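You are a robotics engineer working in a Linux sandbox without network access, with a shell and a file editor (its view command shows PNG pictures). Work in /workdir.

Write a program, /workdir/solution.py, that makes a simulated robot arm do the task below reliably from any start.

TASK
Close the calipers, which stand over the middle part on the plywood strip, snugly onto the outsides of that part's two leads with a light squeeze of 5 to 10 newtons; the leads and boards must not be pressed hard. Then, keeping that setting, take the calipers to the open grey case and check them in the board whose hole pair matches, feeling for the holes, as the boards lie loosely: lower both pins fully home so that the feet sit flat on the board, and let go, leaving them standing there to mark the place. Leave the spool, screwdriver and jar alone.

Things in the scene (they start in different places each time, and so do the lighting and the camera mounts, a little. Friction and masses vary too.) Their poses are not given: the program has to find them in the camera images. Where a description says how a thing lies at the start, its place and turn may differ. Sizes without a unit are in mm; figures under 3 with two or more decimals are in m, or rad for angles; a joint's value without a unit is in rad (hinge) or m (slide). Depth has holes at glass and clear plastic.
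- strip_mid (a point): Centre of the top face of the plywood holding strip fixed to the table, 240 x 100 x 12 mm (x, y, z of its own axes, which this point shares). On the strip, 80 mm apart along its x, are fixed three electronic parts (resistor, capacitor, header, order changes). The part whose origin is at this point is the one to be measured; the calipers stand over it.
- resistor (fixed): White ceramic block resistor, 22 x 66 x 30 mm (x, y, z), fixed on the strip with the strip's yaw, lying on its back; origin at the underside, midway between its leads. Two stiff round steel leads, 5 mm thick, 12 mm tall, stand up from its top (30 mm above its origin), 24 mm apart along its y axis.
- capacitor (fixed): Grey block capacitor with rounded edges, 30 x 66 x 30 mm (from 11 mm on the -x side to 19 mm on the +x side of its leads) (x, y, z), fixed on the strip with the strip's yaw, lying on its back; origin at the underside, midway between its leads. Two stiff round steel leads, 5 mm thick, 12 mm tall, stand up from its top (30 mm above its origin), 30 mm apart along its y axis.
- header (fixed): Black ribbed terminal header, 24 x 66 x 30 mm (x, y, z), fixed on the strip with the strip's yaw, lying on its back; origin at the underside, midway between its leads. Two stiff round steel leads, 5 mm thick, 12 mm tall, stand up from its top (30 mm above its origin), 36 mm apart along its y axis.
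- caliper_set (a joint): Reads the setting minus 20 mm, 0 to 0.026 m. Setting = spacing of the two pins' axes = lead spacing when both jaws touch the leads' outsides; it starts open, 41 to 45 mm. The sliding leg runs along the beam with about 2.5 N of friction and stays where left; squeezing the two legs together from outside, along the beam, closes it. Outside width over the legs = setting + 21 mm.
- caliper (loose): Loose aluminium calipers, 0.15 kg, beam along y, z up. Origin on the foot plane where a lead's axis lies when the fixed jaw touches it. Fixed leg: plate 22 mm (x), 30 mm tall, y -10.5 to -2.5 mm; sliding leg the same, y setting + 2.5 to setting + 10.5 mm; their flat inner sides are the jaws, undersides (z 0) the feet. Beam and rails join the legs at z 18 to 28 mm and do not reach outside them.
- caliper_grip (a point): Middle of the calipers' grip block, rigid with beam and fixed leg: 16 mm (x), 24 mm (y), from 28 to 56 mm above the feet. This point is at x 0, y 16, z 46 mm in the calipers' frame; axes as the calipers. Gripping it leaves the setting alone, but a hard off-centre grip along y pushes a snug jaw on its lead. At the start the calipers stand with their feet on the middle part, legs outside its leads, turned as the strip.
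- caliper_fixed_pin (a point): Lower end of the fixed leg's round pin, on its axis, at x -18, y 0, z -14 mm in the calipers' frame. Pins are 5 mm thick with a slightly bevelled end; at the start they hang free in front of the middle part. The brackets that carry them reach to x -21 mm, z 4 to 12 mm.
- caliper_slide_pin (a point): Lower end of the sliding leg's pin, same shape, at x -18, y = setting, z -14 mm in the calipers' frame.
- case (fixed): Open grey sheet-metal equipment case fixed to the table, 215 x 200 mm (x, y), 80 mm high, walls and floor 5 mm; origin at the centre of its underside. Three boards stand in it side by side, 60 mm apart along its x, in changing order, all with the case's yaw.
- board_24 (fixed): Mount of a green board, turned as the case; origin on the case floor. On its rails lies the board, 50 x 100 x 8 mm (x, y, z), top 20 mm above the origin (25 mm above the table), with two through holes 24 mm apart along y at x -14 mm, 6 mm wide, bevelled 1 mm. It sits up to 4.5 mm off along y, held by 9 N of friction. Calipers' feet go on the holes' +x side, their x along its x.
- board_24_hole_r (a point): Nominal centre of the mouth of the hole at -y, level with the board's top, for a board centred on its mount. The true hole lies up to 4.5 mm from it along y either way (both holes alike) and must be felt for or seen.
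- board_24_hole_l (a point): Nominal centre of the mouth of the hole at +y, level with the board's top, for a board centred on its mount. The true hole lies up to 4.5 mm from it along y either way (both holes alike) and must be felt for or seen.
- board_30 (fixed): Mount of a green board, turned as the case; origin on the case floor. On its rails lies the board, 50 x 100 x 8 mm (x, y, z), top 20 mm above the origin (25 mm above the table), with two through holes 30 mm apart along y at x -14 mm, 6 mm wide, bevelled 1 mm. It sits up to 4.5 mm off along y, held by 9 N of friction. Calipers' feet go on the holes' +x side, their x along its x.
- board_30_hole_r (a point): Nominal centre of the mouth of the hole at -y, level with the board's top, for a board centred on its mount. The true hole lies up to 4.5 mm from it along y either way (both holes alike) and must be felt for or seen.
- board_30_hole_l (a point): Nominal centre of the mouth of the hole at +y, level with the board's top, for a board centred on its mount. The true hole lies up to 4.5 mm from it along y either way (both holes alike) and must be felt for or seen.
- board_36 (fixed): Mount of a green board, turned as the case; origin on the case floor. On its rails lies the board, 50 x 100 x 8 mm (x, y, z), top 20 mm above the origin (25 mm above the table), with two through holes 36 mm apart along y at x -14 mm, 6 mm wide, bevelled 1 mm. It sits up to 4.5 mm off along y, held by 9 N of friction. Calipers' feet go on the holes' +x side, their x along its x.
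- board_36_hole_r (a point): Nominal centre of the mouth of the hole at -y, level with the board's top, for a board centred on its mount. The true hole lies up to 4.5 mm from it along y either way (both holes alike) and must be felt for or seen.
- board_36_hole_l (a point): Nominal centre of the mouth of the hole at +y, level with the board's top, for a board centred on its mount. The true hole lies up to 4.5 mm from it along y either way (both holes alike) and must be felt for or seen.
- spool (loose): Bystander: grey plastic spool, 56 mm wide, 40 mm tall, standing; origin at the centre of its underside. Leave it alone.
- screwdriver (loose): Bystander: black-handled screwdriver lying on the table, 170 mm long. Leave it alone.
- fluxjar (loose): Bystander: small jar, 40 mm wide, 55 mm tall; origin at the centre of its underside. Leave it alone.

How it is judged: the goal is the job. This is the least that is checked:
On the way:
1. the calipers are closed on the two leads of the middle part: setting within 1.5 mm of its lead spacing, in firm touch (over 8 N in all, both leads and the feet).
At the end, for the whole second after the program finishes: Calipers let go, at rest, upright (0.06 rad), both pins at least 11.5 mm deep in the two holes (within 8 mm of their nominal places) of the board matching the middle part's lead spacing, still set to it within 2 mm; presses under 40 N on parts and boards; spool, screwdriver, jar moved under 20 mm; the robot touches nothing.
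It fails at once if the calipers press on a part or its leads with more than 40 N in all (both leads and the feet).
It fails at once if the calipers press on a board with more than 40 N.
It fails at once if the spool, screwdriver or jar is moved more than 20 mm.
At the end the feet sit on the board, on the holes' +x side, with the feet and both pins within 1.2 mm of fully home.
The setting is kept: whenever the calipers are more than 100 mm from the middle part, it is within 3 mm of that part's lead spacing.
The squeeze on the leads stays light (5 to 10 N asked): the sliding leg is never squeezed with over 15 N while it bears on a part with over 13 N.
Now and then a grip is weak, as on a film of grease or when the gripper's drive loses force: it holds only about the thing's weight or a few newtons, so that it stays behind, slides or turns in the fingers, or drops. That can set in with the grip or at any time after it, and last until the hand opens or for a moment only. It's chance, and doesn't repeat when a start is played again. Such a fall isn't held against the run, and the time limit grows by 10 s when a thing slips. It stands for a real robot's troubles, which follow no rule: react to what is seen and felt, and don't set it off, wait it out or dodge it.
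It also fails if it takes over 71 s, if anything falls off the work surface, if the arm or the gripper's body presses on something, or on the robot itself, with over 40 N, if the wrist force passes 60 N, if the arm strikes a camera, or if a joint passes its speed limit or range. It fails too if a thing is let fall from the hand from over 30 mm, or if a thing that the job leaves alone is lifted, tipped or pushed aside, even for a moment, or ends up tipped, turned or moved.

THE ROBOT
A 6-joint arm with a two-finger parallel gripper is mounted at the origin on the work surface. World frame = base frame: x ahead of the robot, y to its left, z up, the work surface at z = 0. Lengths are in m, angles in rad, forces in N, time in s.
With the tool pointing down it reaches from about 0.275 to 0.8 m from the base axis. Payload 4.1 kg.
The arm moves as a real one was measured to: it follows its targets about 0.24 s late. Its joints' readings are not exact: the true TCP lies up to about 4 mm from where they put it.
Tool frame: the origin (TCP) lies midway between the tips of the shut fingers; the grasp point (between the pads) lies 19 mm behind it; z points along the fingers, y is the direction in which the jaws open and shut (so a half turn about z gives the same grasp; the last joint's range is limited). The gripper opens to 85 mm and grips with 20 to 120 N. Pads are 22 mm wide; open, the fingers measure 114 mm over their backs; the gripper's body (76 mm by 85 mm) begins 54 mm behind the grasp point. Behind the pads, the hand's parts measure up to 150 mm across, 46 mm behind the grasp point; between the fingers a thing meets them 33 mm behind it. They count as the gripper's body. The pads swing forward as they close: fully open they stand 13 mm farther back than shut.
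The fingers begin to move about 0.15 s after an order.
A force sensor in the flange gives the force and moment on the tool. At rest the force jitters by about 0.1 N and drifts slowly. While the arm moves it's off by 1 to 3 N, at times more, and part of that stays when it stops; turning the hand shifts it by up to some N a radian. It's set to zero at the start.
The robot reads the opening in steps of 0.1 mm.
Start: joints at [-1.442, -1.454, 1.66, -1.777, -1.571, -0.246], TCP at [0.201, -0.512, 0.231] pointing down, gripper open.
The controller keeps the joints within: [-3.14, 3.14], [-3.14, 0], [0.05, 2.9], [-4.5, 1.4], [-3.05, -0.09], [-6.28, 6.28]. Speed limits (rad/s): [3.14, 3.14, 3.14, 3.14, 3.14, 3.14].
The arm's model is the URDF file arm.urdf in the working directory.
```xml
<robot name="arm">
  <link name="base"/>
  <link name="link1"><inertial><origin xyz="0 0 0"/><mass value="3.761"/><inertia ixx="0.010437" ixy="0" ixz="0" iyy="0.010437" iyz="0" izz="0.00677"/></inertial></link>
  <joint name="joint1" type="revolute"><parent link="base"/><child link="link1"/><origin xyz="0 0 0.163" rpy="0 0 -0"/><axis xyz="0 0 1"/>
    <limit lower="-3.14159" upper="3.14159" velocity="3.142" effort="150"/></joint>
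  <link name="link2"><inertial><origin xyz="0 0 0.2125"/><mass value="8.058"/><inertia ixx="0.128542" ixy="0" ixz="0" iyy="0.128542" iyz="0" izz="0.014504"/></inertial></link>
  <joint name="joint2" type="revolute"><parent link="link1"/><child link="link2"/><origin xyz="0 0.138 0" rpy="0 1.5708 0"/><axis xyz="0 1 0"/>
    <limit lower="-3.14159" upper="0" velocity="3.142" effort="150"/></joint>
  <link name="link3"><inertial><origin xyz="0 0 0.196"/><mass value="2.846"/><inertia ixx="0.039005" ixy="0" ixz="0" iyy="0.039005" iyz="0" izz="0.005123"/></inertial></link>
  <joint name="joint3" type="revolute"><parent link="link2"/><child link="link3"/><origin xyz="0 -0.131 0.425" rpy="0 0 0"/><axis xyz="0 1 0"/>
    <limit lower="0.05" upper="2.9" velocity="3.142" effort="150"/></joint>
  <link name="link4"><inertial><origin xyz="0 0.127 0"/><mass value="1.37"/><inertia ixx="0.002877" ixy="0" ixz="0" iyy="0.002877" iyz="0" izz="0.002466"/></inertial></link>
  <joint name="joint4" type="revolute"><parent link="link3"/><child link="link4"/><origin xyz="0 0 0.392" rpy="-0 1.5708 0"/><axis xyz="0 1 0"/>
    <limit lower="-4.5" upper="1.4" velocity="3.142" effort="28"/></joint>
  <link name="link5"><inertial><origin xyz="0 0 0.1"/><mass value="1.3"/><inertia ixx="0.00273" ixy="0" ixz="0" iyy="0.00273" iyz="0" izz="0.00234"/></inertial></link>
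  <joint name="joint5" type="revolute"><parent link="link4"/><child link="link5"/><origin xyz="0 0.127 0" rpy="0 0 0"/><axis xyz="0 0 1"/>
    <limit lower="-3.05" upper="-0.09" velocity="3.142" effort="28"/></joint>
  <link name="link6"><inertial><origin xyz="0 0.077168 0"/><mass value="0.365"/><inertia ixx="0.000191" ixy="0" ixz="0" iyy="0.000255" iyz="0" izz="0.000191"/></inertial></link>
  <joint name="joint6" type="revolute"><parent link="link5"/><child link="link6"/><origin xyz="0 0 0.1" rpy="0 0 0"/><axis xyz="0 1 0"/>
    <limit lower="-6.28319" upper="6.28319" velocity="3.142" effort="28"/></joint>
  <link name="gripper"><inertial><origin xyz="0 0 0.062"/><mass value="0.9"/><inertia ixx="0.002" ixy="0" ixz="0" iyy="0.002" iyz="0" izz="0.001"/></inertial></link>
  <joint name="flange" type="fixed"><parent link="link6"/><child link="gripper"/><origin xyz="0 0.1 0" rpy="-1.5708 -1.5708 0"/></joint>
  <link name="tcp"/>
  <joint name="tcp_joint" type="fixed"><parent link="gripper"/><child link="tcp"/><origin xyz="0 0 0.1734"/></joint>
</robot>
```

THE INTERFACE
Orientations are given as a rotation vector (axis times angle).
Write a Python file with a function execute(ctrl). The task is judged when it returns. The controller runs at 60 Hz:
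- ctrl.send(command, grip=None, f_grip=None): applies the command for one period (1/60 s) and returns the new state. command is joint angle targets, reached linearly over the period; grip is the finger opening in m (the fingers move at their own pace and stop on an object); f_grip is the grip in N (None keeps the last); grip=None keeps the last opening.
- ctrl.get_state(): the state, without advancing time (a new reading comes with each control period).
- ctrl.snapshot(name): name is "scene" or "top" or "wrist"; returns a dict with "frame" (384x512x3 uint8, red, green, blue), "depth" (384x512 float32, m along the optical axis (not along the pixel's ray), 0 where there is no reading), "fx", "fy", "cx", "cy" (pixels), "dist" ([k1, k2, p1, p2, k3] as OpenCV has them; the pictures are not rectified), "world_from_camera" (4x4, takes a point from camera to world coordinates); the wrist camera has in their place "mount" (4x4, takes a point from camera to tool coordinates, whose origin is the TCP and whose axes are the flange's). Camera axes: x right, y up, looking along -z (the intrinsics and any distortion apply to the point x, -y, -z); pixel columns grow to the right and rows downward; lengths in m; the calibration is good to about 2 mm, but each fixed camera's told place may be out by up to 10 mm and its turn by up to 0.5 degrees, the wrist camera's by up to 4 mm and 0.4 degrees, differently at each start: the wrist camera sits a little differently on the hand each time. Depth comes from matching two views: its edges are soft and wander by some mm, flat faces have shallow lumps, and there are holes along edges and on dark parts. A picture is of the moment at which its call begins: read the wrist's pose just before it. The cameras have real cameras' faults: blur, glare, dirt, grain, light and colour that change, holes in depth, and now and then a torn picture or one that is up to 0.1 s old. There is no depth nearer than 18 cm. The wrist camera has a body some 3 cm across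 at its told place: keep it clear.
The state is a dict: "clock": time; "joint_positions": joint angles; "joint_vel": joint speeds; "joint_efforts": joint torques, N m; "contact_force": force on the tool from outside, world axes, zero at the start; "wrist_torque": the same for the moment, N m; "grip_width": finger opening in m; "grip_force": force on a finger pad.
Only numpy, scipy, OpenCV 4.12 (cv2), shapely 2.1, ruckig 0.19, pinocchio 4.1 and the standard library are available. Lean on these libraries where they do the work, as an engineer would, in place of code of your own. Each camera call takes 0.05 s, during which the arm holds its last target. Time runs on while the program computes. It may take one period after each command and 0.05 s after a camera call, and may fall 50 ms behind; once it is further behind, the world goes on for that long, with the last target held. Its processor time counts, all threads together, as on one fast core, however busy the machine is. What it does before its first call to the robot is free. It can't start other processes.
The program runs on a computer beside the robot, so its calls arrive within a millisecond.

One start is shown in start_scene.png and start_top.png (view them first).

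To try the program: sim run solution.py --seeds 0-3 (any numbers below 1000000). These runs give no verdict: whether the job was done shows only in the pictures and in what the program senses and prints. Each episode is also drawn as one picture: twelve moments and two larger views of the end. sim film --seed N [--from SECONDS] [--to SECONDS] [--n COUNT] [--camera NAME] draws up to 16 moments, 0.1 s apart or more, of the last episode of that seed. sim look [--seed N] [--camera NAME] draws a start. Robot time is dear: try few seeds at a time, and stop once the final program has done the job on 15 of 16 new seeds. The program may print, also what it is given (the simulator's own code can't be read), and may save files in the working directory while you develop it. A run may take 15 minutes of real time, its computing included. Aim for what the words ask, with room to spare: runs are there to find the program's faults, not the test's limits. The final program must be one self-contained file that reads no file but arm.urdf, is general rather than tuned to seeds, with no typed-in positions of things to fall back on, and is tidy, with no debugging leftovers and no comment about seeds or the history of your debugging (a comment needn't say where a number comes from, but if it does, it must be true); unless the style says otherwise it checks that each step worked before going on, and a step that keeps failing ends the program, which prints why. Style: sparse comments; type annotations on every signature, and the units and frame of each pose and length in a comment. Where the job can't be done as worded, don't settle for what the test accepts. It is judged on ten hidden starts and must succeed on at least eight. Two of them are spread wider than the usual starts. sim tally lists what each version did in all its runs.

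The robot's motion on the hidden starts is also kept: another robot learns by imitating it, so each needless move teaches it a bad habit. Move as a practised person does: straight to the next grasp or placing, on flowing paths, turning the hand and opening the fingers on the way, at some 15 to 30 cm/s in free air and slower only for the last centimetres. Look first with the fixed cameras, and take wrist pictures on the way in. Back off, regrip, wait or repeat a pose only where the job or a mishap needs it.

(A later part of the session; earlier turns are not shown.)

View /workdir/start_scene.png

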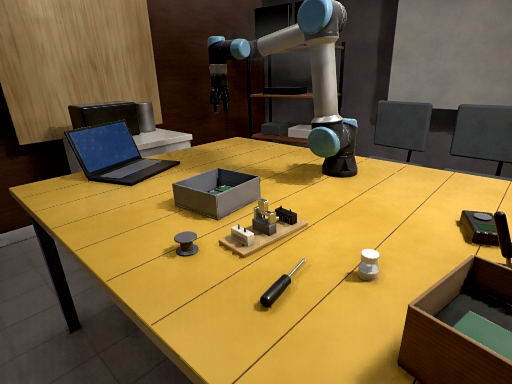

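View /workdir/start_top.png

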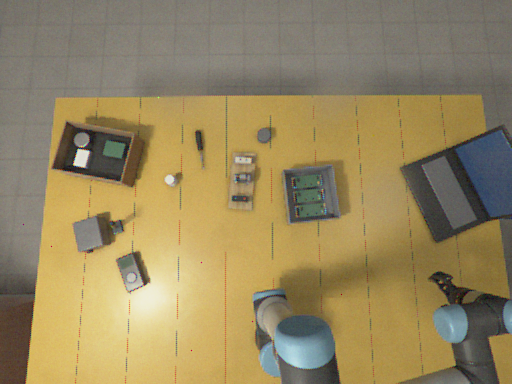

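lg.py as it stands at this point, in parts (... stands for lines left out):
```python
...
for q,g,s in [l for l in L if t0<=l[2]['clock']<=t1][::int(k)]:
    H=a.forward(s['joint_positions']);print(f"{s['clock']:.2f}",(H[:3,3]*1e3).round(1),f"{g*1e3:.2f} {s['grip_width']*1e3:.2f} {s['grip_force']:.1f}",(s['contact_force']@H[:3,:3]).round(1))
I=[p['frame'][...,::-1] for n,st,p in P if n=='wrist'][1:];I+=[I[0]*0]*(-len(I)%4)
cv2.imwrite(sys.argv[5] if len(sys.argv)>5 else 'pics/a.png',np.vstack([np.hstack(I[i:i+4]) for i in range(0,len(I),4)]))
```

```bash
cd /workdir; python3 - <<'E'
s=open('solution.py').read()
def rep(a,b):
    global s
    assert s.count(a)==1,(s.count(a),a)
    s=s.replace(a,b)
rep("from typing import Any, Callable","from typing import Any, Callable, Iterator")
rep("from ruckig import InputParameter, Ruckig, Trajectory\n","""from ruckig import InputParameter, Ruckig, Trajectory
from scipy.ndimage import label
from scipy.optimize import least_squares
from scipy.spatial import cKDTree
from scipy.spatial.transform import Rotation
""")
rep("""PART_TOP, BOARD_TOP, CARRY_HEIGHT = 0.042, 0.025, 0.12  # m, world z of the calipers' feet
SQUEEZE, HOLD = 9.0, 40.0  # N on a pad
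GOOD_FIT = 0.11  # edge score
""","""PART_TOP, BOARD_TOP = 0.042, 0.025  # m over the table
TRAVEL_HEIGHT = 0.155  # m, world z of the TCP at which held calipers clear the case
SQUEEZE, HOLD, HOLD_HARD = 9.0, 40.0, 120.0  # N on a pad
MAX_TILT = 1.09  # rad, hand from upright
LEAN_RANGE = (-0.72, 0.15)  # rad, hand pitch in the calipers' frame that keeps the holes in view
JOINT_RANGE = np.array([(-3.14, 3.14), (-3.14, 0), (0.05, 2.9), (-4.5, 1.4), (-3.05, -0.09), (-6.28, 6.28)])
GOOD_FIT = 0.11  # edge score
""")
rep("""

class Failure(""","""
# Solids as boxes' corners; m, own frames.
WALLS = 1e-3 * np.array([[(-107.5, -100, 0), (-102.5, 100, 80)], [(102.5, -100, 0), (107.5, 100, 80)],
                         [(-107.5, -100, 0), (107.5, -95, 80)], [(-107.5, 95, 0), (107.5, 100, 80)]])
CASE_INSIDE = 1e-3 * np.array([[(-107.5, -100, 0), (107.5, 100, 5)], [(-85, -62, 0), (85, 62, 25)],
                               [(-85, -50, 0), (85, -34, 29)], [(-85, 34, 0), (85, 50, 29)]])
STRIP_SOLID = 1e-3 * np.array([[(-120, -50, 0), (120, 50, 12)],
                               *[[(x - 12, -33, 0), (x + 19, 33, 42)] for x in (-80, 0, 80)],
                               *[[(x - 3, -21, 0), (x + 3, 21, 54)] for x in (-80, 0, 80)]])

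# Pitch and roll (rad) to set the calipers down in, best first: leaning on the pins, on the back,
# tipping into one of those, on the front, on a side.
RESTS = ((0.35, 0), (np.pi / 2, 0), (0.05, 0), (0.9, 0), (-1.85, 0), (0, np.pi / 2), (0, -np.pi / 2))


class Failure(""")
rep('''def caliper_boxes(''','''def at_height(frame: Array, height: float) -> Array:
    return raised(frame, height - frame[2, 3])  # height: m, world z


def caliper_boxes(''')
rep('''def box_edges(''','''def hand_boxes(width: float) -> Array:
    """Corners (m, hand frame) of the fingers, their links, the gripper's body and the camera."""
    reach = 0.06 + width / 5
    return np.vstack([finger_boxes(width), [[(-0.019, -reach, 0.052), (0.019, reach, 0.11)],
                                            [(-0.038, -0.043, 0.073), (0.038, 0.043, 0.175)],
                                            [(-0.088, -0.018, 0.122), (-0.04, 0.03, 0.166)]]])


def box_surface(boxes: Array, step: float) -> Array:
    """Points at most step (m) apart on the boxes' faces."""
    points = []
    for low, high in boxes:
        axes = [np.linspace(a, b, int(np.ceil((b - a) / step)) + 1) for a, b in zip(low, high)]
        grid = np.stack(np.meshgrid(*axes), -1).reshape(-1, 3)
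        points.append(grid[((grid == low) | (grid == high)).any(1)])
    return np.vstack(points)


def box_distance(points: Array, boxes: Array) -> Array:
    """Distance (m) from each point to the nearest box, in one frame; 0 inside."""
    outside = np.maximum(np.maximum(boxes[:, 0] - points[:, None], points[:, None] - boxes[:, 1]), 0)
    return np.sqrt((outside ** 2).sum(2).min(1))


def box_edges(''')
rep('''    board = np.float32(green - np.maximum(red, blue) > 0.05 * (green + 10))
''','''    greenness = (green - np.maximum(red, blue)) / (green + 10)
    board = np.float32(greenness > max(0.04, 0.4 * np.percentile(greenness, 90)))
''')
rep('''            behind, ahead = (board[(abs(x - mx - side) < 0.003) & (abs(y - my) < 0.01)].sum()
                             for side in (-0.017, 0.017))
            turn = np.pi * (behind > 2 * ahead + 100)
            pairs[spacing] = around @ pose(mx, my, 0, np.arctan2(-dx, dy) + turn)
''','''            behind, between, ahead = (
                board[(abs(x - mx - side) < 0.003) & (abs(y - my) < 0.006)].sum() * res ** 2 / 72e-6
                for side in (-0.016, 0, 0.016))
            if between > 0.75:
                turn = np.pi * (behind > 0.8 and ahead < 0.3)
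                pairs[spacing] = around @ pose(mx, my, 0, np.arctan2(-dx, dy) + turn)
''')
rep("and abs(my) < 0.03:","and abs(my) < 0.04:")
rep('''

# ---------------------------------------------------------------- motion
''','''

def search_calipers(view: View, cloud: Array, blob: Array, setting: float) -> tuple[Array, float]:
    """The pose of calipers lying anyhow, and its edge score; blob: the cloud's points on them (m)."""
    boxes = caliper_boxes(setting)
    surface, everything = box_surface(boxes, 0.004), cKDTree(cloud)
    blob = blob[::max(1, len(blob) // 200)]
    blob_tree = cKDTree(blob)

    def facing(frame: Array) -> Array:
        return surface[~hidden(surface, apply(inv(frame), view.camera[:3, 3]), boxes)]

    def settle(frame: Array, rounds: int) -> tuple[float, Array]:
        model = facing(frame)
        model_tree = cKDTree(model)
        for _ in range(rounds):
            to_model, i = model_tree.query(apply(inv(frame), blob))
            to_blob, j = blob_tree.query(apply(frame, model[::2]))
            weight = 1 / (1 + (np.r_[to_model, to_blob] / 0.006) ** 2)
            own, seen = np.vstack([model[i], model[::2]]), np.vstack([blob, blob[j]])
            a, b = np.average(own, 0, weight), np.average(seen, 0, weight)
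            frame = np.eye(4)
            frame[:3, :3] = Rotation.align_vectors(seen - b, own - a, weight)[0].as_matrix()
            frame[:3, 3] = b - frame[:3, :3] @ a
        to_cloud = everything.query(apply(frame, model[::2]), distance_upper_bound=0.008)[0]
        return sum(np.minimum(d, 0.008).mean() for d in (to_model, to_cloud)), frame

    found = []
    for (pitch, roll), yaw in itertools.product((*RESTS, (-0.7, 0), (np.pi, 0)), np.arange(12) * np.pi / 6):
        frame = pose(*blob.mean(0), yaw, pitch, roll)
        found.append(settle(frame @ pose(*-facing(frame).mean(0)), 4))
    for keep in (24, 8):
        found = [settle(frame, 8) for _, frame in sorted(found, key=lambda f: f[0])[:keep]]
    fits = []
    for misfit, frame in found:
        for scale in (1.0, 0.5):
            frame, _, score = fit_calipers(view, frame, setting, scale * np.r_[[0.004] * 3, [0.1] * 3, 0])
        fits.append((score - 20 * misfit, frame, score))
    return max(fits, key=lambda f: f[0])[1:]


class Scene:
    """What stands on the table, as far as the hand must keep clear of it."""

    def __init__(self, heights: Array, strip: Array, case: Array) -> None:
        self.strip, self.case = strip, case  # poses on the table
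        self.level = 0.0  # m, the table's world z as the arm's joints tell it
        self.corner = MAP_CORNER.copy()  # m, world xy of the maps
        self.taken = cv2.GaussianBlur(heights, (0, 0), 0.8) > 0.007
        self.clutter = heights * self.taken  # m, heights of everything but the strip and the case
        for frame, half in ((strip, (0.135, 0.07, 1)), (case, (0.13, 0.125, 1))):
            self.clutter[(abs(apply(inv(frame), self.cells())) < half).all(2)] = 0
        self.clutter = cv2.dilate(self.clutter, np.ones((7, 7)))

    def cells(self) -> Array:
        """The map cells' centres (m, world)."""
        v, u = np.indices(MAP_SHAPE)
        return np.dstack([self.corner + (np.dstack([u, v]) + 0.5) * CELL, 0 * u])

    def anchor(self, strip: Array) -> None:
        """Take the top camera's error out, given the strip's true pose."""
        shift = strip[:2, 3] - self.strip[:2, 3]
        self.strip, self.case, self.corner = strip, pose(*shift) @ self.case, self.corner + shift

    def refine_case(self, cloud: Array) -> None:
        """Fit the case's walls to a wrist camera's points (m, world)."""
        points = apply(inv(self.case), cloud[(cloud[:, 2] > 0.05) & (cloud[:, 2] < 0.088)])
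        points = points[box_distance(points, WALLS) < 0.02][::3]
        if len(points) > 100:
            fit = least_squares(lambda p: box_distance(apply(inv(pose(*p[:2], 0, p[2])), points), WALLS),
                                np.zeros(3), loss="cauchy", f_scale=0.003, x_scale=(1, 1, 10), max_nfev=15)
            self.case = self.case @ pose(*fit.x[:2], 0, fit.x[2])

    def touches(self, points: Array, margin: float) -> Array:
        """Which points (m, world) are within the margin (m) of something; more for walls and clutter."""
        points = points - (0, 0, self.level)
        in_case = apply(inv(self.case), points)
        u, v = np.clip((points[:, :2] - self.corner) // CELL, 0, np.array(MAP_SHAPE[::-1]) - 1).astype(int).T
        return ((points[:, 2] < margin + 1.5 * self.clutter[v, u])
                | (box_distance(in_case, WALLS) < margin + 0.004)
                | (box_distance(in_case, CASE_INSIDE) < margin)
                | (box_distance(apply(inv(self.strip), points), STRIP_SOLID) < margin))

    def stray_blob(self, cloud: Array) -> Array:
        """The largest lump of points (m, world) that belongs to nothing known."""
        points = cloud[cloud[:, 2] < 0.125]
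        points = points[~self.touches(points, 0.006)]
        if len(points) == 0:
            return points
        cell = tuple(((points - points.min(0)) // 0.005).astype(int).T)
        grid = np.zeros([c.max() + 1 for c in cell], bool)
        grid[cell] = True
        lumps = label(grid, np.ones((3, 3, 3)))[0][cell]
        return points[lumps == np.bincount(lumps).argmax()]

    def free_spots(self, near: Array) -> list[Array]:
        """Bare places (m, world xy) in easy reach, those close to near (m, world xy) first."""
        room = cv2.distanceTransform(np.uint8(~self.taken), cv2.DIST_L2, 3) * CELL
        cells = self.cells()[..., :2]
        merit = np.minimum(room, 0.13) - 0.15 * np.linalg.norm(cells - near, axis=2)
        merit[(abs(np.linalg.norm(cells, axis=2) - 0.52) > 0.16) | (room < 0.07)] = -np.inf
        spots = []
        while len(spots) < 5 and np.isfinite(merit.max()):
            spots.append(cells[np.unravel_index(merit.argmax(), MAP_SHAPE)])
            merit[np.linalg.norm(cells - spots[-1], axis=2) < 0.07] = -np.inf
        return spots


@dataclass
class Grasp:
    hand: Array  # pose in the calipers' frame
    width: float  # m, of the block between the pads
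    contact: float  # share of the block's face under the pad

    def suits_board(self) -> bool:
        return self.hand[1, 1] > 0.9 and LEAN_RANGE[0] < coords(self.hand)[4] < LEAN_RANGE[1]


def block_grasps() -> list[list[Grasp]]:
    """Ways to hold the block, one list for each direction of the hand, firmest first."""
    grasps = []
    for (yaw, width, half), flip, lean in itertools.product(
            ((0, BLOCK_WIDTH, 0.008), (np.pi / 2, 0.016, 0.012)), (0, np.pi), np.radians(range(-90, 91, 5))):
        face = np.array([(u, 0, v) for u in np.linspace(-half, half, 9) for v in np.linspace(-0.015, 0.011, 14)])
        options = []
        for depth, side in itertools.product((0.011, 0.007, 0.003, 0, -0.003), (0, -0.003, 0.003, -0.006, 0.006)):
            tip = pose(pitch=lean) @ pose(side, 0, -depth)
            on_pad = apply(inv(tip), face)
            contact = np.mean((abs(on_pad[:, 0]) < 0.011) & (on_pad[:, 2] > 0))
            if tip[2, 3] - 0.011 * abs(np.sin(lean)) > -0.012 and contact > 0.25:
                options.append(Grasp(pose(0, GRIP_POINT[1], 0.044, yaw) @ tip @ pose(yaw=flip), width, contact))
        grasps.append(sorted(options, key=lambda g: -g.contact))
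    return [options for options in grasps if options]


# ---------------------------------------------------------------- motion
''')
rep("        self.holding = False\n\n    def forward","        self.holding = 0.0  # m, width of what the fingers hold\n        self.slipped = False\n\n    def forward")
rep('''    def solve(self, hand: Array, joints: Array) -> Array:
        """Joint angles for a hand pose, starting from nearby ones."""''','''    def solve(self, hand: Array, joints: Array) -> Array | None:
        """Joint angles for a hand pose, starting from nearby ones."""''')
rep('''        raise Failure("the hand's path leaves the arm's reach")
''','''        return None

    def can_reach(self, hand: Array) -> bool:
        """Whether the arm gets there with its wrist well up and its camera clear of the forearm."""
        joints = self.joints
        for point in np.linspace(self.point, coords(hand), 7)[1:]:
            joints = self.solve(pose(*point), joints)
            if joints is None or (abs(joints - JOINT_RANGE.mean(1)) > np.ptp(JOINT_RANGE, axis=1) / 2 - 0.25).any():
                return False
        elbow, *wrist = (self.data.oMi[i].translation.copy() for i in (3, 4, 5, 6))
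        links = np.vstack([np.linspace(elbow, wrist[0], 12), np.linspace(wrist[0], wrist[1], 5)])
        camera = apply(hand, hand_boxes(0)[-1].mean(0))
        return min(w[2] for w in wrist) > 0.135 and np.linalg.norm(links - camera, axis=1).min() > 0.09
''')
rep('''        self.joints = self.solve(pose(*(point + (point - self.point) * LEAD / DT)), self.joints)
        self.point = point
''','''        joints = self.solve(pose(*(point + (point - self.point) * LEAD / DT)), self.joints)
        if joints is None:
            self.strokes = []
            raise Failure("the hand's path leaves the arm's reach")
        self.joints, self.point = joints, point
''')
rep('''        if self.holding and self.width < BLOCK_WIDTH - 0.005:
            self.holding = False
            raise Mishap("the calipers slipped out of the fingers")
''','''        if self.holding and self.width < self.holding - 0.004:
            self.holding = 0.0
            raise Mishap("the calipers slipped out of the fingers")
        if self.holding and self.state["grip_force"] < HOLD / 2 and self.grip_force < HOLD_HARD:
            self.grip_force, self.slipped = HOLD_HARD, True
            print("DBG weak", self.state["clock"])
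''')
rep("0.18 * np.linalg.norm(change[3:]), 1e-4)  # m","0.18 * abs(change[3]),\n                     0.3 * np.linalg.norm(change[4:]), 1e-4)  # m")
rep('''    def look(self''','''    def creep(self, direction: Array, distance: float) -> None:
        """Move slowly along a world direction for a distance (m) or until something is touched."""
        zero = self.tare(6)
        for _ in range(round(distance / 0.012 / DT)):
            if np.linalg.norm(self.force() - zero) > 4.0:
                break
            self.slide(0.012 * direction)

    def look(self''')
i=s.index("class Job:")
j=s.index("    def squeeze(self")
s=s[:i]+'''class Job:
    def __init__(self, ctrl: Any) -> None:
        self.grasps = block_grasps()
        self.arm = Arm(ctrl)
        self.scene: Scene
        self.calipers = np.eye(4)  # pose, as last seen standing or lying
        self.held = np.eye(4)  # calipers' pose in the hand frame
        self.setting = 0.043  # m
        self.holes: Array | None = None  # pose midway between the matching holes

    def say(self, text: str) -> None:
        print(f"{self.arm.state['clock']:5.1f} s  {text}")

    def run(self) -> None:
        self.survey()
        self.squeeze(self.approach())
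        for attempt in range(5):
            try:
                if attempt == 0:
                    self.take_block()
                elif not self.recover():
                    break
                self.carry()
                self.insert()
                self.let_go()
                break
            except Mishap as mishap:
                self.say(str(mishap))
        else:
            raise Failure("the calipers could not be stood in the board")
        self.say("done: the calipers stand in the matching board")

    def survey(self) -> None:
        """Place the strip and the case roughly, and calibrate the wrist camera on the fingertips."""
        arm = self.arm
        for _ in range(3):
            heights, seen = height_map(arm.look("top"))
            strip, strip_misfit = match_template(heights, seen, STRIP)
            case, case_misfit = match_template(heights, seen, CASE)
            self.say(f"DBG misfit {strip_misfit:.2f} {case_misfit:.2f} {coords(strip)[:4].round(2)} {coords(case)[:4].round(2)}")
            if strip_misfit < 0.35 and case_misfit < 0.55:
                break
        else:
            raise Failure("the top camera does not show the strip and the case")
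        self.scene = Scene(heights, strip, case)
        for _ in range(3):
            error, score = fit_fingertips(arm.look())
            self.say(f"DBG fingers {error.round(4)} {score:.2f}")
            if score > 0.17:
                arm.mount_error = error
                return
        raise Failure("the wrist camera does not show the fingertips")

    def sight_part(self) -> Array:
        """Find the calipers from above the strip; gives the pose of the middle part's top."""
        arm, strip = self.arm, self.scene.strip
        for _ in range(4):
            view = arm.look()
            points = apply(inv(strip), view.cloud())
            # The plywood tells the camera's height at the moment of the picture.
            wood = points[(abs(points) < (0.1, 0.03, 0.03)).all(1), 2]
            rise = np.median(wood) - 0.012 if len(wood) else 0.0
            view.camera = raised(view.camera, -rise)
            block = points[(abs(points - (0, 0, 0.098 + rise)) < (0.06, 0.06, 0.008)).all(1)]
            for turn in (0, np.pi) if len(block) > 20 else ():
                guess = strip @ pose(*block.mean(0)[:2], PART_TOP, turn) @ pose(y=-GRIP_POINT[1])
                self.calipers, self.setting, score = fit_calipers(
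                    view, guess, 0.043, (0.004, 0.004, 0.004, 0.08, 0, 0, 0.003))
                arm.step()
                centre = at_height(self.calipers @ pose(y=self.setting / 2), PART_TOP)
                part, strip_score = fit_strip(view, centre)
                brackets = box_distance(apply(inv(self.calipers) @ strip, points - (0, 0, rise)),
                                        np.array([[(-0.021, -0.011, 0.008), (-0.016, 0.056, 0.016)]]))
                self.say(f"DBG rise {rise:.4f} set {self.setting:.4f} {score:.2f} strip {coords(inv(centre) @ part)[[1,3]].round(4)} {strip_score:.2f} br {np.sum(brackets == 0)}")
                if min(score, strip_score) > GOOD_FIT and np.sum(brackets == 0) >= 6:
                    self.calipers = at_height(self.calipers, PART_TOP)
                    return part
            arm.run(0.1)
        raise Failure("the calipers were not found on the middle part")

    def approach(self) -> Array:
        """Bring the open fingers down beside the legs; gives the jaws' axis, world."""
        arm = self.arm
        arm.go(raised(self.scene.strip, 0.19), early=0.5)
        arm.go(raised(self.scene.strip, 0.145), 0.07, early=0.2)
        part = self.sight_part()
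        self.scene.anchor(at_height(part, 0))
        off_centre = abs((inv(part) @ self.calipers)[1, 3] + self.setting / 2)
        clear = self.setting + LEGS + 2 * off_centre + 0.002  # m, opening just clear of the legs
        arm.opening = min(clear + 0.01, 0.085)
        turning = abs(coords(part)[3] - arm.goal[3]) > 0.3
        arm.go(raised(part, 0.06), early=0.0 if turning else 0.4)
        arm.go(raised(part, 0.017 - pad_setback(clear)), 0.15, early=0.1)
        close, _, score = fit_calipers(arm.look(), self.calipers, self.setting,
                                       (0.003, 0.002, 0.006, 0.02, 0, 0, 0.001))
        self.say(f"DBG close {coords(inv(self.calipers) @ close)[:4].round(4)} {score:.2f}")
        if score > GOOD_FIT:
            arm.start(pose(*arm.goal) @ pose(y=(inv(self.calipers) @ close)[1, 3]))
        arm.opening = clear
        arm.run(0.2)
        return part[:3, 1]

    def squeeze(self, across: Array) -> None:
        """Close the legs on the leads and check the setting; across: the jaws' axis, world."""
        arm = self.arm
        clear = arm.opening
        for _ in range(3):
            spacing = self.close_on_leads(across)
            if spacing is not None:
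                break
            self.say("the squeeze did not build up")
            arm.opening = min(clear, arm.width + 0.01)
            arm.run(0.4)
        else:
            raise Failure("the jaws could not be closed on the leads")
        self.say(f"lead spacing {spacing * 1e3:.0f} mm, squeezed with {arm.state['grip_force']:.1f} N")
        self.setting = spacing
        guess = pose(*arm.hand[:2, 3], PART_TOP, arm.goal[3]) @ pose(y=-spacing / 2)
        for _ in range(3):
            found, setting, score = fit_calipers(arm.look(), guess, spacing,
                                                 (0.003, 0.002, 0.005, 0.02, 0, 0, 0.002))
            self.say(f"DBG after {coords(inv(guess) @ found)[:4].round(4)} {setting:.4f} {score:.2f}")
            if score > GOOD_FIT and abs(setting - spacing) < 0.002:
                break
        else:
            raise Failure("the calipers do not look closed on the leads")
        # Along the beam and in yaw, the pads tell the calipers' place better than the camera does.
        self.calipers = guess @ pose(*(inv(guess) @ found)[:3, 3] * (1, 0, 1))
        self.scene.level = self.calipers[2, 3] - PART_TOP

    def close_on_leads(self, across: Array) -> float | None:
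        """Close, feeling at each spacing a part can have; gives it (m), or None if the fingers stall."""
        arm = self.arm
        zero = arm.tare()
        spacings = [s for s in SPACINGS if s + LEGS < arm.opening]
        side = 0.0  # N along the jaws' axis
        setback, still, snug = pad_setback(arm.opening), 0.0, 0.0  # m, s, s
        while spacings and still < 1.5:
            side += 0.4 * ((arm.force() - zero) @ across - side)
            # Rise as the pads swing forward, and give way sideways to stay centred on the leads.
            rise, setback = setback - pad_setback(arm.opening), pad_setback(arm.opening)
            give = np.clip(0.0007 * (side - np.clip(side, -0.4, 0.4)), -0.004, 0.004)
            arm.slide(give * across + (0, 0, rise / DT))
            pad, touch = arm.state["grip_force"], spacings[0] + LEGS
            probe = touch - 0.00045  # m, opening that gives about 7 N if the leads are there
            centred = abs(side) < 1.2
            still += DT
            if arm.opening > probe and pad < 5.0:
                if abs(side) < 2.0 and arm.width - arm.opening < 0.005:
                    speed = 0.022 if arm.opening > touch + 0.0012 else 0.006
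                    arm.opening, still = max(arm.opening - speed * DT, probe), 0.0
            elif pad < 5.0:
                if still > 0.18 and centred and arm.width < touch - 0.0002:
                    spacings.pop(0)
            elif still > 0.22 and abs(pad - SQUEEZE) > 0.5 and (centred or pad > SQUEEZE):
                order = max(arm.opening - (SQUEEZE - pad) / 12000, touch - 0.0011)  # pads: 12 N/mm
                if order != arm.opening:
                    arm.opening, still = order, 0.0
            snug = snug + DT if centred and abs(pad - SQUEEZE) < 0.9 else 0.0
            if snug > 0.25:
                return spacings[0] if abs(arm.width - touch) < 0.0015 else None
        return None

    def take_block(self) -> None:
        """Shift the fingers from the legs up to the block, and grip it."""
        arm = self.arm
        arm.opening = arm.width + 2 * abs(GRIP_POINT[1] - self.setting / 2) + 0.005
        arm.run(0.1)
        arm.go(self.calipers @ pose(*GRIP_POINT), 0.15, early=0.08)
        self.grip(BLOCK_WIDTH)

    def grip(self, width: float) -> None:
        """Close on the block, which is this wide (m) between the pads."""
        arm = self.arm
        arm.opening, arm.grip_force = width - 0.01, HOLD
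        for _ in range(round(0.8 / DT)):
            arm.step()
            if arm.state["grip_force"] > 0.8 * HOLD:
                break
        if abs(arm.width - width) > 0.003 or arm.state["grip_force"] < HOLD / 2:
            raise Mishap("the fingers got no firm hold on the block")
        # The pads square the block and centre it between them.
        block = pose(*GRIP_POINT)
        held = inv(arm.hand) @ self.calipers @ block
        axis = max((*held[:3, :2].T, *-held[:3, :2].T), key=lambda a: a[1])
        held[:3, :3] = pin.exp3(np.cross(axis, (0, 1, 0))) @ held[:3, :3]
        held[1, 3] = 0
        self.held = held @ inv(block)
        arm.holding, arm.slipped = width, False

    def hand_for(self, calipers: Array) -> Array:
        return calipers @ inv(self.held)

    def pins(self, hand: Array) -> Array:
        """The held pins' tips (m, world) at a hand pose."""
        return apply(hand @ self.held, np.array([(PIN_X, y, -PIN_LENGTH) for y in (0, self.setting)]))

    def home(self) -> Array:
        """The calipers' pose when they stand in the holes, or in the middle board's until those are seen."""
        holes = self.holes
        if holes is None:
            holes = self.scene.case @ pose(-0.014, 0, BOARD_TOP + self.scene.level)
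        return holes @ pose(-PIN_X, -self.setting / 2)

    def hover(self, gap: float) -> Array:
        """The hand's pose with the pins' tips this far (m) over the holes."""
        return self.hand_for(raised(self.home(), PIN_LENGTH + gap))

    def track_grip(self, view: View) -> bool:
        """Follow the calipers as they slide and turn between the pads; tells whether they have."""
        arm = self.arm
        spread = (0.003, 0.001, 0.007, 0, 0.1, 0, 0)
        arm.slipped = False
        found, _, score = fit_calipers(view, view.hand @ self.held, self.setting, spread)
        if score < GOOD_FIT:
            arm.brake()
            view, block = arm.look(), pose(*GRIP_POINT)
            guesses = [view.hand @ self.held @ block @ pose(0, 0, z, 0, pitch) @ inv(block)
                       for z in (0.006, -0.004, -0.014) for pitch in np.linspace(-0.75, 0.75, 7)]
            found = max((fit_calipers(view, g, self.setting, spread) for g in guesses), key=lambda f: f[2])[0]
            found, _, score = fit_calipers(view, found, self.setting, spread)
            if score < 0.8 * GOOD_FIT:
                raise Mishap("the calipers cannot be made out in the hand")
        x, _, z, _, pitch, _ = coords(inv(view.hand @ self.held) @ found)
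        self.say(f"DBG grip {x:.4f} {z:.4f} {pitch:.3f} {score:.2f} pad {arm.state['grip_force']:.0f}")
        if abs(x) < 0.001 and abs(z) < 0.0025 and abs(pitch) < 0.035:
            return False
        self.say("the calipers have shifted in the fingers")
        self.held = self.held @ pose(x, 0, z, 0, pitch)
        return True

    def lift(self, early: float) -> None:
        """Raise the hand to travelling height, returning early (s) for the next stroke to join in."""
        self.arm.go(at_height(pose(*self.arm.goal), TRAVEL_HEIGHT), 0.2, early)

    def carry(self) -> None:
        """Lift the calipers and bring the pins over the matching holes."""
        arm = self.arm
        self.lift(0.36 if self.calipers[2, 3] > PART_TOP - 0.006 else 0.15)
        if self.holes is None:
            arm.go(at_height(self.hover(0), TRAVEL_HEIGHT), early=0.5)
            self.choose_board()
        arm.go(at_height(self.hover(0), TRAVEL_HEIGHT), early=0.4)

    def choose_board(self) -> None:
        """Pick the board by its holes, or as the one left over if the calipers hide them."""
        arm = self.arm
        tops = raised(self.scene.case, BOARD_TOP + self.scene.level)
        for _ in range(6):
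            view = arm.look()
            pairs = find_holes(view, tops, (0.115, 0.06), self.pins(view.hand))
            self.say(f"DBG pairs { {s: coords(inv(tops) @ p)[[0,1,3]].round(3).tolist() for s, p in pairs.items()} }")
            if len(pairs) >= 2:
                first = next(iter(pairs.values()))
                places = np.array([(inv(first) @ p)[0, 3] / 0.06 for p in pairs.values()])  # in boards
                slots = set(places.round())
                if len(slots) == len(pairs) and abs(places - places.round()).max() < 0.15:
                    middle = ((inv(first) @ tops)[0, 3] - 0.014) / 0.06
                    left_over = min({-2, -1, 1, 2} - slots, key=lambda slot: abs(slot - middle))
                    self.holes = pairs.get(self.setting, first @ pose(0.06 * left_over))
                    return
            arm.run(0.2)
        raise Failure("no board with matching holes was seen")

    def aim(self) -> None:
        """On the way down, take the holes and the calipers from the same close picture."""
        arm = self.arm
        arm.go(self.hover(0.045), 0.2, early=0.25)
        arm.go(self.hover(0.033), 0.025, early=0.08)
        for _ in range(5):
            view = arm.look()
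            shifted = self.track_grip(view)
            if not Grasp(inv(self.held), BLOCK_WIDTH, 1).suits_board():
                raise Mishap("the calipers have turned too far in the fingers")
            holes = find_holes(view, self.holes, (0.035, 0.06), self.pins(view.hand)).get(self.setting)
            if holes is not None:
                change = coords(inv(self.holes) @ holes)
                self.say(f"DBG holes {change[[0,1,3]].round(4)}")
                if abs(change[3]) < 0.3:
                    self.holes = holes
                    if np.linalg.norm(change[:2]) < 0.008 and not shifted:
                        return
            # Holes hidden behind the pins come into view from a little farther back.
            arm.go(self.hover(0.033) @ pose(0.008 * (holes is None)), 0.1, early=-0.1)
        if holes is None:
            raise Failure("the matching holes were not seen from close by")

    def insert(self) -> None:
        for _ in range(3):
            self.aim()
            self.arm.go(self.hover(0.018), 0.1, early=0.35)
            self.arm.go(self.hover(0.005), 0.06, early=0.1)
            if self.feel_home():
                return
            self.say("the pins did not go home")
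        raise Mishap("the pins keep missing the holes")

    def feel_home(self) -> bool:
        """Lower the pins, giving way sideways and feeling round for the holes, until the feet sit."""
        arm = self.arm
        arm.goal[2] -= 0.0
        readings = []
        for _ in range(14):
            arm.slide(np.array([0, 0, -0.008]))
            readings.append(arm.force())
        zero, force = np.mean(readings[-8:], axis=0), np.zeros(3)  # N, world
        pressed, searched, looked = 0.0, 0.0, False  # s, s
        peak = np.zeros(3)
        for _ in range(round(8 / DT)):
            gap = (arm.hand @ self.held)[2, 3] - self.holes[2, 3]  # m, feet over the board
            force += 0.4 * (arm.force() - zero - force)
            peak = np.maximum(peak, abs(force))
            pressed = pressed + DT if force[2] > 3.0 else 0.0
            if gap < 0.004 and pressed > 0.15:
                self.say(f"DBG home gap {gap:.4f} peak {peak.round(1)} search {searched:.2f} off {coords(inv(self.home()) @ arm.hand @ self.held)[:2].round(4)}")
                return True
            if gap < -0.003 or pressed > 0.4 and not looked:
                # No board where it should be, or one too soon: see whether the grip has given.
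                looked = True
                if not self.track_grip(arm.look()) and gap < -0.003:
                    return True
                home = coords(inv(self.home()) @ arm.hand @ self.held)
                if gap < -0.003 or home[2] < 0.003:
                    return home[2] < 0.004
            velocity = np.clip(0.0007 * (force - np.clip(force, -1.5, 1.5)), -0.004, 0.004)
            speed = 0.006 if gap < 0.0025 else 0.008 if gap > 0.011 else 0.015
            velocity[2] = -np.interp(force[2], (1.5, 3.0, 5.0, 15.0), (speed, 0.002, 0.0, -0.005))
            if looked and gap > 0.009 and pressed > 0:
                searched += DT
                angle = 8.0 * np.sqrt(searched)
                velocity[:2] = 0.3 * velocity[:2] + 0.007 * np.array([np.cos(angle), np.sin(angle)])
            arm.slide(velocity)
        return False

    def stands_home(self, found: Array) -> bool:
        return bool((abs(coords(inv(self.home()) @ found)) < (0.004, 0.004, 0.006, 0.1, 0.1, 0.1)).all())

    def release(self) -> None:
        """Open the fingers and draw them back along the hand."""
        arm = self.arm
        self.calipers = arm.hand @ self.held
        arm.holding, arm.opening = 0.0, BLOCK_WIDTH + 0.018
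        for _ in range(round(0.6 / DT)):
            arm.step()
            if arm.state["grip_force"] < 1.0:
                break
        arm.go(pose(*arm.goal) @ pose(z=0.03), 0.2, early=0.3)
        arm.go(raised(pose(*arm.goal), 0.04), 0.2, early=-0.1)

    def let_go(self) -> None:
        self.release()
        for _ in range(3):
            found, _, score = fit_calipers(self.arm.look(), self.home(), self.setting,
                                           (0.003, 0.003, 0.005, 0.03, 0.05, 0.03, 0))
            self.say(f"DBG end {coords(inv(self.home()) @ found).round(4)} {score:.2f}")
            if score > GOOD_FIT and self.stands_home(found):
                return
        raise Mishap("the calipers do not stand in the holes")

    # ------------------------------------------------------------ after a mishap

    def recover(self) -> bool:
        """Get a grip that suits the board; False if the calipers turn out to stand in it already."""
        arm = self.arm
        if arm.holding:
            arm.brake()
            self.set_down(self.plan_rest([Grasp(inv(self.held), arm.holding, 1)])[1])
        for _ in range(4):
            self.locate()
            if self.holes is not None and self.stands_home(self.calipers):
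                return False
            grasps = list(self.reachable_grasps(True))
            grasp = next((g for g in grasps if self.is_free(self.home() @ g.hand, g.width)), None)
            if grasp is not None:
                self.fetch(grasp)
                return True
            grasp, rest = self.plan_rest(grasps + list(self.reachable_grasps(False)))
            self.say("turning the calipers over on the table")
            self.fetch(grasp)
            self.set_down(rest)
        raise Failure("the calipers could not be turned upright")

    def locate(self) -> None:
        """Find the loose calipers: where they last stood, or else round where the hand lost them."""
        arm, scene = self.arm, self.scene
        lost_at = arm.hand[:2, 3]
        arm.opening = 0.06
        arm.brake()
        arm.run(0.15)
        if np.linalg.norm(self.calipers[:2, 3] - lost_at) < 0.06 and self.calipers[2, 2] > 0.99:
            found, _, score = fit_calipers(arm.look(), self.calipers, self.setting,
                                           (0.003, 0.003, 0.003, 0.04, 0.03, 0.03, 0))
            self.say(f"DBG stayed {coords(inv(self.calipers) @ found).round(4)} {score:.2f}")
            if score > 1.3 * GOOD_FIT:
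                if abs(coords(inv(self.calipers) @ found)[4:]).max() < 0.05:
                    found = pose(*coords(found)[:4])
                self.calipers = found
                return
        spot, yaw = arm.point[:2], coords(scene.case)[3]
        self.lift(0.3)
        arm.opening = 0.085
        shifts = [(0.07, 0), (-0.07, 0.1), (-0.07, -0.1), (0.07, -0.1)]  # m, hand frame
        for _ in range(6):
            arm.go(pose(*spot, 0.16, yaw) @ pose(0.02), early=-0.2)
            view = arm.look()
            cloud = view.cloud()
            scene.refine_case(cloud)
            blob = scene.stray_blob(cloud)
            self.say(f"DBG blob {len(blob)}")
            if len(blob) > 100:
                centre = blob.mean(0)[:2]
                if np.linalg.norm(centre - spot) < 0.05:
                    self.calipers, score = search_calipers(view, cloud, blob, self.setting)
                    self.say(f"DBG found {coords(self.calipers).round(3)} {score:.2f}")
                    if score > 0.8 * GOOD_FIT:
                        return
                    yaw += 0.8
                spot = centre
            elif shifts:
                spot = spot + shifts.pop(0)
        raise Failure("the dropped calipers were not found")

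    def is_free(self, hand: Array, width: float) -> bool:
        """Whether the hand can come to this pose round something this wide (m)."""
        if hand[2, 2] < np.cos(MAX_TILT):
            return False
        if self.scene.touches(apply(hand, box_surface(finger_boxes(width), 0.012)), 0.0015).any():
            return False
        points = box_surface(hand_boxes(width + 0.016), 0.012)
        back = hand @ pose(z=0.03)
        return (not any(self.scene.touches(apply(h, points), 0.0015).any()
                        for h in (hand, back, raised(hand, 0.04), raised(back, 0.04)))
                and self.arm.can_reach(hand))

    def reachable_grasps(self, for_board: bool) -> Iterator[Grasp]:
        """The firmest free grasp from each direction, of those that suit the board or of the others."""
        def merit(grasp: Grasp) -> float:
            return grasp.contact + (self.calipers @ grasp.hand)[2, 2] + 0.5 * grasp.hand[2, 2]

        for options in sorted(self.grasps, key=lambda o: -merit(o[0])):
            if options[0].suits_board() == for_board:
                yield from itertools.islice(
                    (g for g in options if self.is_free(self.calipers @ g.hand, g.width)), 1)

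    def plan_rest(self, grasps: list[Grasp]) -> tuple[Grasp, Array]:
        """A grasp and a pose on bare table to put the calipers in, with room to take them up again."""
        corners = box_surface(caliper_boxes(self.setting), 1.0)
        places = [pose(*spot, self.scene.level, np.arctan2(spot[1], spot[0]) + turn)
                  for spot in self.scene.free_spots(self.arm.point[:2]) for turn in (0, 0.7, -0.7, 1.4, -1.4)]
        places = [p for p in places if self.is_free(p @ pose(0.02, 0, 0.014, 0, 1.0), BLOCK_WIDTH)]
        for pitch, roll in RESTS:
            lying = pose(pitch=pitch, roll=roll)
            if roll or pitch < 0:
                lying = pose(yaw=-np.arctan2(lying[1, 2], lying[0, 2])) @ lying
            points = apply(lying, corners)
            lying = pose(*-points.mean(0)[:2], -points[:, 2].min()) @ lying
            for grasp, place in itertools.product(grasps, places[:8]):
                if self.is_free(place @ lying @ grasp.hand, grasp.width):
                    return grasp, place @ lying
        raise Failure("there is no way to take the calipers up from where they lie")

    def fetch(self, grasp: Grasp) -> None:
        arm = self.arm
        hand = self.calipers @ grasp.hand
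        self.say(f"DBG fetch {coords(hand).round(3)} rel {coords(grasp.hand).round(3)} {grasp.contact:.2f}")
        arm.opening = grasp.width + 0.016
        back = hand @ pose(z=0.03)
        arm.go(at_height(back, max(min(arm.goal[2], 0.12), back[2, 3])), early=0.25)
        arm.go(back, 0.15, early=0.25)
        last = 0.006 if hand[2, 3] < self.calipers[2, 3] + 0.025 else 0.0  # m, felt for near the ground
        arm.go(hand @ pose(z=last), 0.06, early=-0.05)
        if last:
            arm.creep(-hand[:3, 2], last)
        self.grip(grasp.width)

    def set_down(self, rest: Array) -> None:
        """Put the held calipers on the table in this pose."""
        arm = self.arm
        hand = self.hand_for(rest)
        self.say(f"DBG rest {coords(rest).round(3)} hand {coords(hand).round(3)}")
        self.lift(0.15)
        arm.go(at_height(hand, TRAVEL_HEIGHT), early=0.3)
        arm.go(raised(hand, 0.008), 0.15, early=-0.05)
        arm.creep(np.array([0, 0, -1.0]), 0.012)
        self.release()


def execute(ctrl: Any) -> None:
    job = Job(ctrl)
    try:
        job.run()
    except Failure as failure:
        job.arm.holding = 0.0
        job.arm.brake()
        job.say(f"stopped: {failure}")
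'''
s=s.replace("        arm.goal[2] -= 0.0\n","")
open('solution.py','w').write(s)
E
cat > plan.py <<'E'
from off import *
np.set_printoptions(suppress=True,linewidth=150)
L,P=pickle.load(open('d/r26166_895.pkl','rb'));c=C(P[0][1]);j=Job(c);a=j.arm
def look(k):c.st=P[k][1];c.p=P[k][2];return a.look(P[k][0])
H=height_map(look(0));j.scene=sc=Scene(H[0],match_template(*H,STRIP)[0],match_template(*H,CASE)[0]);a.mount_error=fit_fingertips(look(1))[0]
sp=sc.free_spots(np.array([.55,0]));print(sp)
im=np.dstack([sc.taken*255,(sc.clutter>0)*255,H[0]*2550]).astype(np.uint8)
for p in sp:cv2.circle(im,tuple(((p-sc.corner)/CELL).astype(int)),2,(255,255,255))
cv2.imwrite('pics/a.png',cv2.resize(im,None,fx=4,fy=4,interpolation=0))
j.setting=.036
v=look(6);cl=v.cloud();print(coords(sc.case));sc.refine_case(cl);print(coords(sc.case));b=sc.stray_blob(cl);print(len(b))
a.joints=np.array(P[6][1]['joint_positions']);a.point=coords(a.forward(a.joints))
corners=box_surface(caliper_boxes(.036),1.)
for where,z in((sc.case,.025),(sc.case@pose(-.05,.02),.025),(pose(.58,.08),0)):
 for name,(p,r) in dict(lean=(.45,0),back=(1.6,0),front=(-1.85,0),side=(0,1.57),side2=(0,-1.57)).items():
  for yaw in(0,1.3,3):
    T=pose(0,0,0,yaw,p,r);X=apply(T,corners);j.calipers=where@pose(*-X.mean(0)[:2],z-X[:,2].min())@T;t=time.process_time()
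    g=list(j.reachable_grasps(True));d=[x for x in g if j.is_free(j.home()@x.hand,x.width)]
    if d:out=('direct',coords(d[0].hand)[3:].round(2),round(d[0].contact,2))
    else:
      try:x,R=j.plan_rest(g+list(j.reachable_grasps(False)));out=(coords(x.hand)[3:].round(2),round(x.contact,2),coords(R).round(2))
      except Failure as e:out=('FAIL',)
    print(z,name,yaw,*out,round(time.process_time()-t,2))
E
OMP_NUM_THREADS=1 python3 plan.py
```

View /workdir/pics/a.png

```text
[array([0.5125, 0.0925]), array([0.4425, 0.0675]), array([0.3775, 0.0325]), array([0.4075, 0.1325]), array([ 0.3475, -0.1025])]
[ 0.6075     -0.1275      0.          0.34906585 -0.          0.        ]
[ 0.6095018  -0.13449874  0.          0.31542867 -0.          0.        ]
797
0.025 lean 0 direct [ 0.   -0.09 -0.  ] 0.83 0.15
0.025 lean 1.3 direct [ 0.   -0.09 -0.  ] 0.83 0.16
0.025 lean 3 direct [ 0.   -0.09 -0.  ] 0.83 0.16
0.025 back 0 [ 0.   -1.22 -0.  ] 0.52 [ 0.38 -0.24  0.01 -1.23  0.35  0.  ] 0.52
0.025 back 1.3 [ 0.   -1.22 -0.  ] 0.39 [ 0.38 -0.24  0.01 -1.23  0.35  0.  ] 0.51
0.025 back 3 [ 0.   -1.22 -0.  ] 0.39 [ 0.38 -0.24  0.01 -1.23  0.35  0.  ] 0.6
0.025 front 0 [0.   1.48 0.  ] 0.53 [ 0.41 -0.22  0.02 -1.23 -1.29 -3.14] 0.28
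0.025 front 1.3 [0.   1.48 0.  ] 0.4 [ 0.41 -0.22  0.02 -1.23 -1.29 -3.14] 0.25
0.025 front 3 [0.   1.48 0.  ] 0.53 [ 0.41 -0.22  0.02 -1.23 -1.29 -3.14] 0.43
0.025 side 0 [ 1.57  1.05 -0.  ] 0.55 [ 0.37 -0.23  0.01 -1.93  0.35  0.  ] 0.47
0.025 side 1.3 [ 1.57  1.05 -0.  ] 0.55 [ 0.37 -0.23  0.01 -1.93  0.35  0.  ] 0.4
0.025 side 3 [ 1.57  1.05 -0.  ] 0.55 [ 0.37 -0.23  0.01 -1.93  0.35  0.  ] 0.45
0.025 side2 0 [ 1.57 -1.05  0.  ] 0.57 [ 0.35 -0.17  0.01 -1.11  0.35  0.  ] 0.46
0.025 side2 1.3 [ 1.57 -1.05  0.  ] 0.46 [ 0.35 -0.17  0.01 -1.11  0.35  0.  ] 0.52
0.025 side2 3 [ 1.57 -1.05  0.  ] 0.57 [ 0.35 -0.17  0.01 -1.11  0.35  0.  ] 0.38
0.025 lean 0 direct [ 0.   -0.09 -0.  ] 0.83 0.11
0.025 lean 1.3 direct [ 0.   -0.09 -0.  ] 0.83 0.1
0.025 lean 3 direct [ 0.   -0.09 -0.  ] 0.83 0.1
0.025 back 0 direct [ 0.  -0.7 -0. ] 0.3 0.03
0.025 back 1.3 [ 0.  -1.4 -0. ] 0.27 [0.53 0.08 0.01 0.88 0.35 0.  ] 0.36
0.025 back 3 FAIL 0.29
0.025 front 0 FAIL 0.26
0.025 front 1.3 FAIL 0.28
0.025 front 3 [0.   1.48 0.  ] 0.4 [ 0.41 -0.22  0.02 -1.23 -1.29 -3.14] 0.28
0.025 side 0 [ 1.57  1.05 -0.  ] 0.37 [ 0.37 -0.23  0.01 -1.93  0.35  0.  ] 0.74
0.025 side 1.3 [ 1.57  1.05 -0.  ] 0.57 [ 0.37 -0.23  0.01 -1.93  0.35  0.  ] 0.5
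0.025 side 3 [ 1.57  1.05 -0.  ] 0.37 [ 0.37 -0.23  0.01 -1.93  0.35  0.  ] 0.36
0.025 side2 0 [ 1.57 -1.05  0.  ] 0.46 [ 0.35 -0.17  0.01 -1.11  0.35  0.  ] 0.36
0.025 side2 1.3 FAIL 0.36
0.025 side2 3 FAIL 0.95
0 lean 0 direct [ 0.   -0.09 -0.  ] 0.83 0.11
0 lean 1.3 direct [ 0.   -0.09 -0.  ] 0.83 0.16
0 lean 3 direct [ 0.   -0.09 -0.  ] 0.83 0.17
0 back 0 [ 0.   -1.22 -0.  ] 0.52 [ 0.38 -0.24  0.01 -1.23  0.35  0.  ] 0.43
0 back 1.3 [ 0.   -1.22 -0.  ] 0.52 [ 0.38 -0.24  0.01 -1.23  0.35  0.  ] 0.41
0 back 3 [ 0.   -1.22 -0.  ] 0.52 [ 0.38 -0.24  0.01 -1.23  0.35  0.  ] 0.51
0 front 0 [0.   1.48 0.  ] 0.53 [ 0.41 -0.22  0.02 -1.23 -1.29 -3.14] 0.6
0 front 1.3 [0.   1.48 0.  ] 0.53 [ 0.41 -0.22  0.02 -1.23 -1.29 -3.14] 0.53
0 front 3 [0.   1.48 0.  ] 0.53 [ 0.41 -0.22  0.02 -1.23 -1.29 -3.14] 0.5
0 side 0 [ 1.57  1.22 -0.  ] 0.66 [ 0.4  -0.22  0.01  0.34 -0.    1.57] 0.74
0 side 1.3 [ 1.57  1.05 -0.  ] 0.57 [ 0.37 -0.23  0.01 -1.93  0.35  0.  ] 0.67
0 side 3 [ 1.57  1.05 -0.  ] 0.57 [ 0.37 -0.23  0.01 -1.93  0.35  0.  ] 0.82
0 side2 0 [ 1.57 -1.05  0.  ] 0.57 [ 0.35 -0.17  0.01 -1.11  0.35  0.  ] 0.83
0 side2 1.3 [ 1.57 -1.05  0.  ] 0.57 [ 0.35 -0.17  0.01 -1.11  0.35  0.  ] 0.93
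0 side2 3 [ 1.57 -1.05  0.  ] 0.29 [ 0.35 -0.17  0.01 -1.11  0.35  0.  ] 0.74
```

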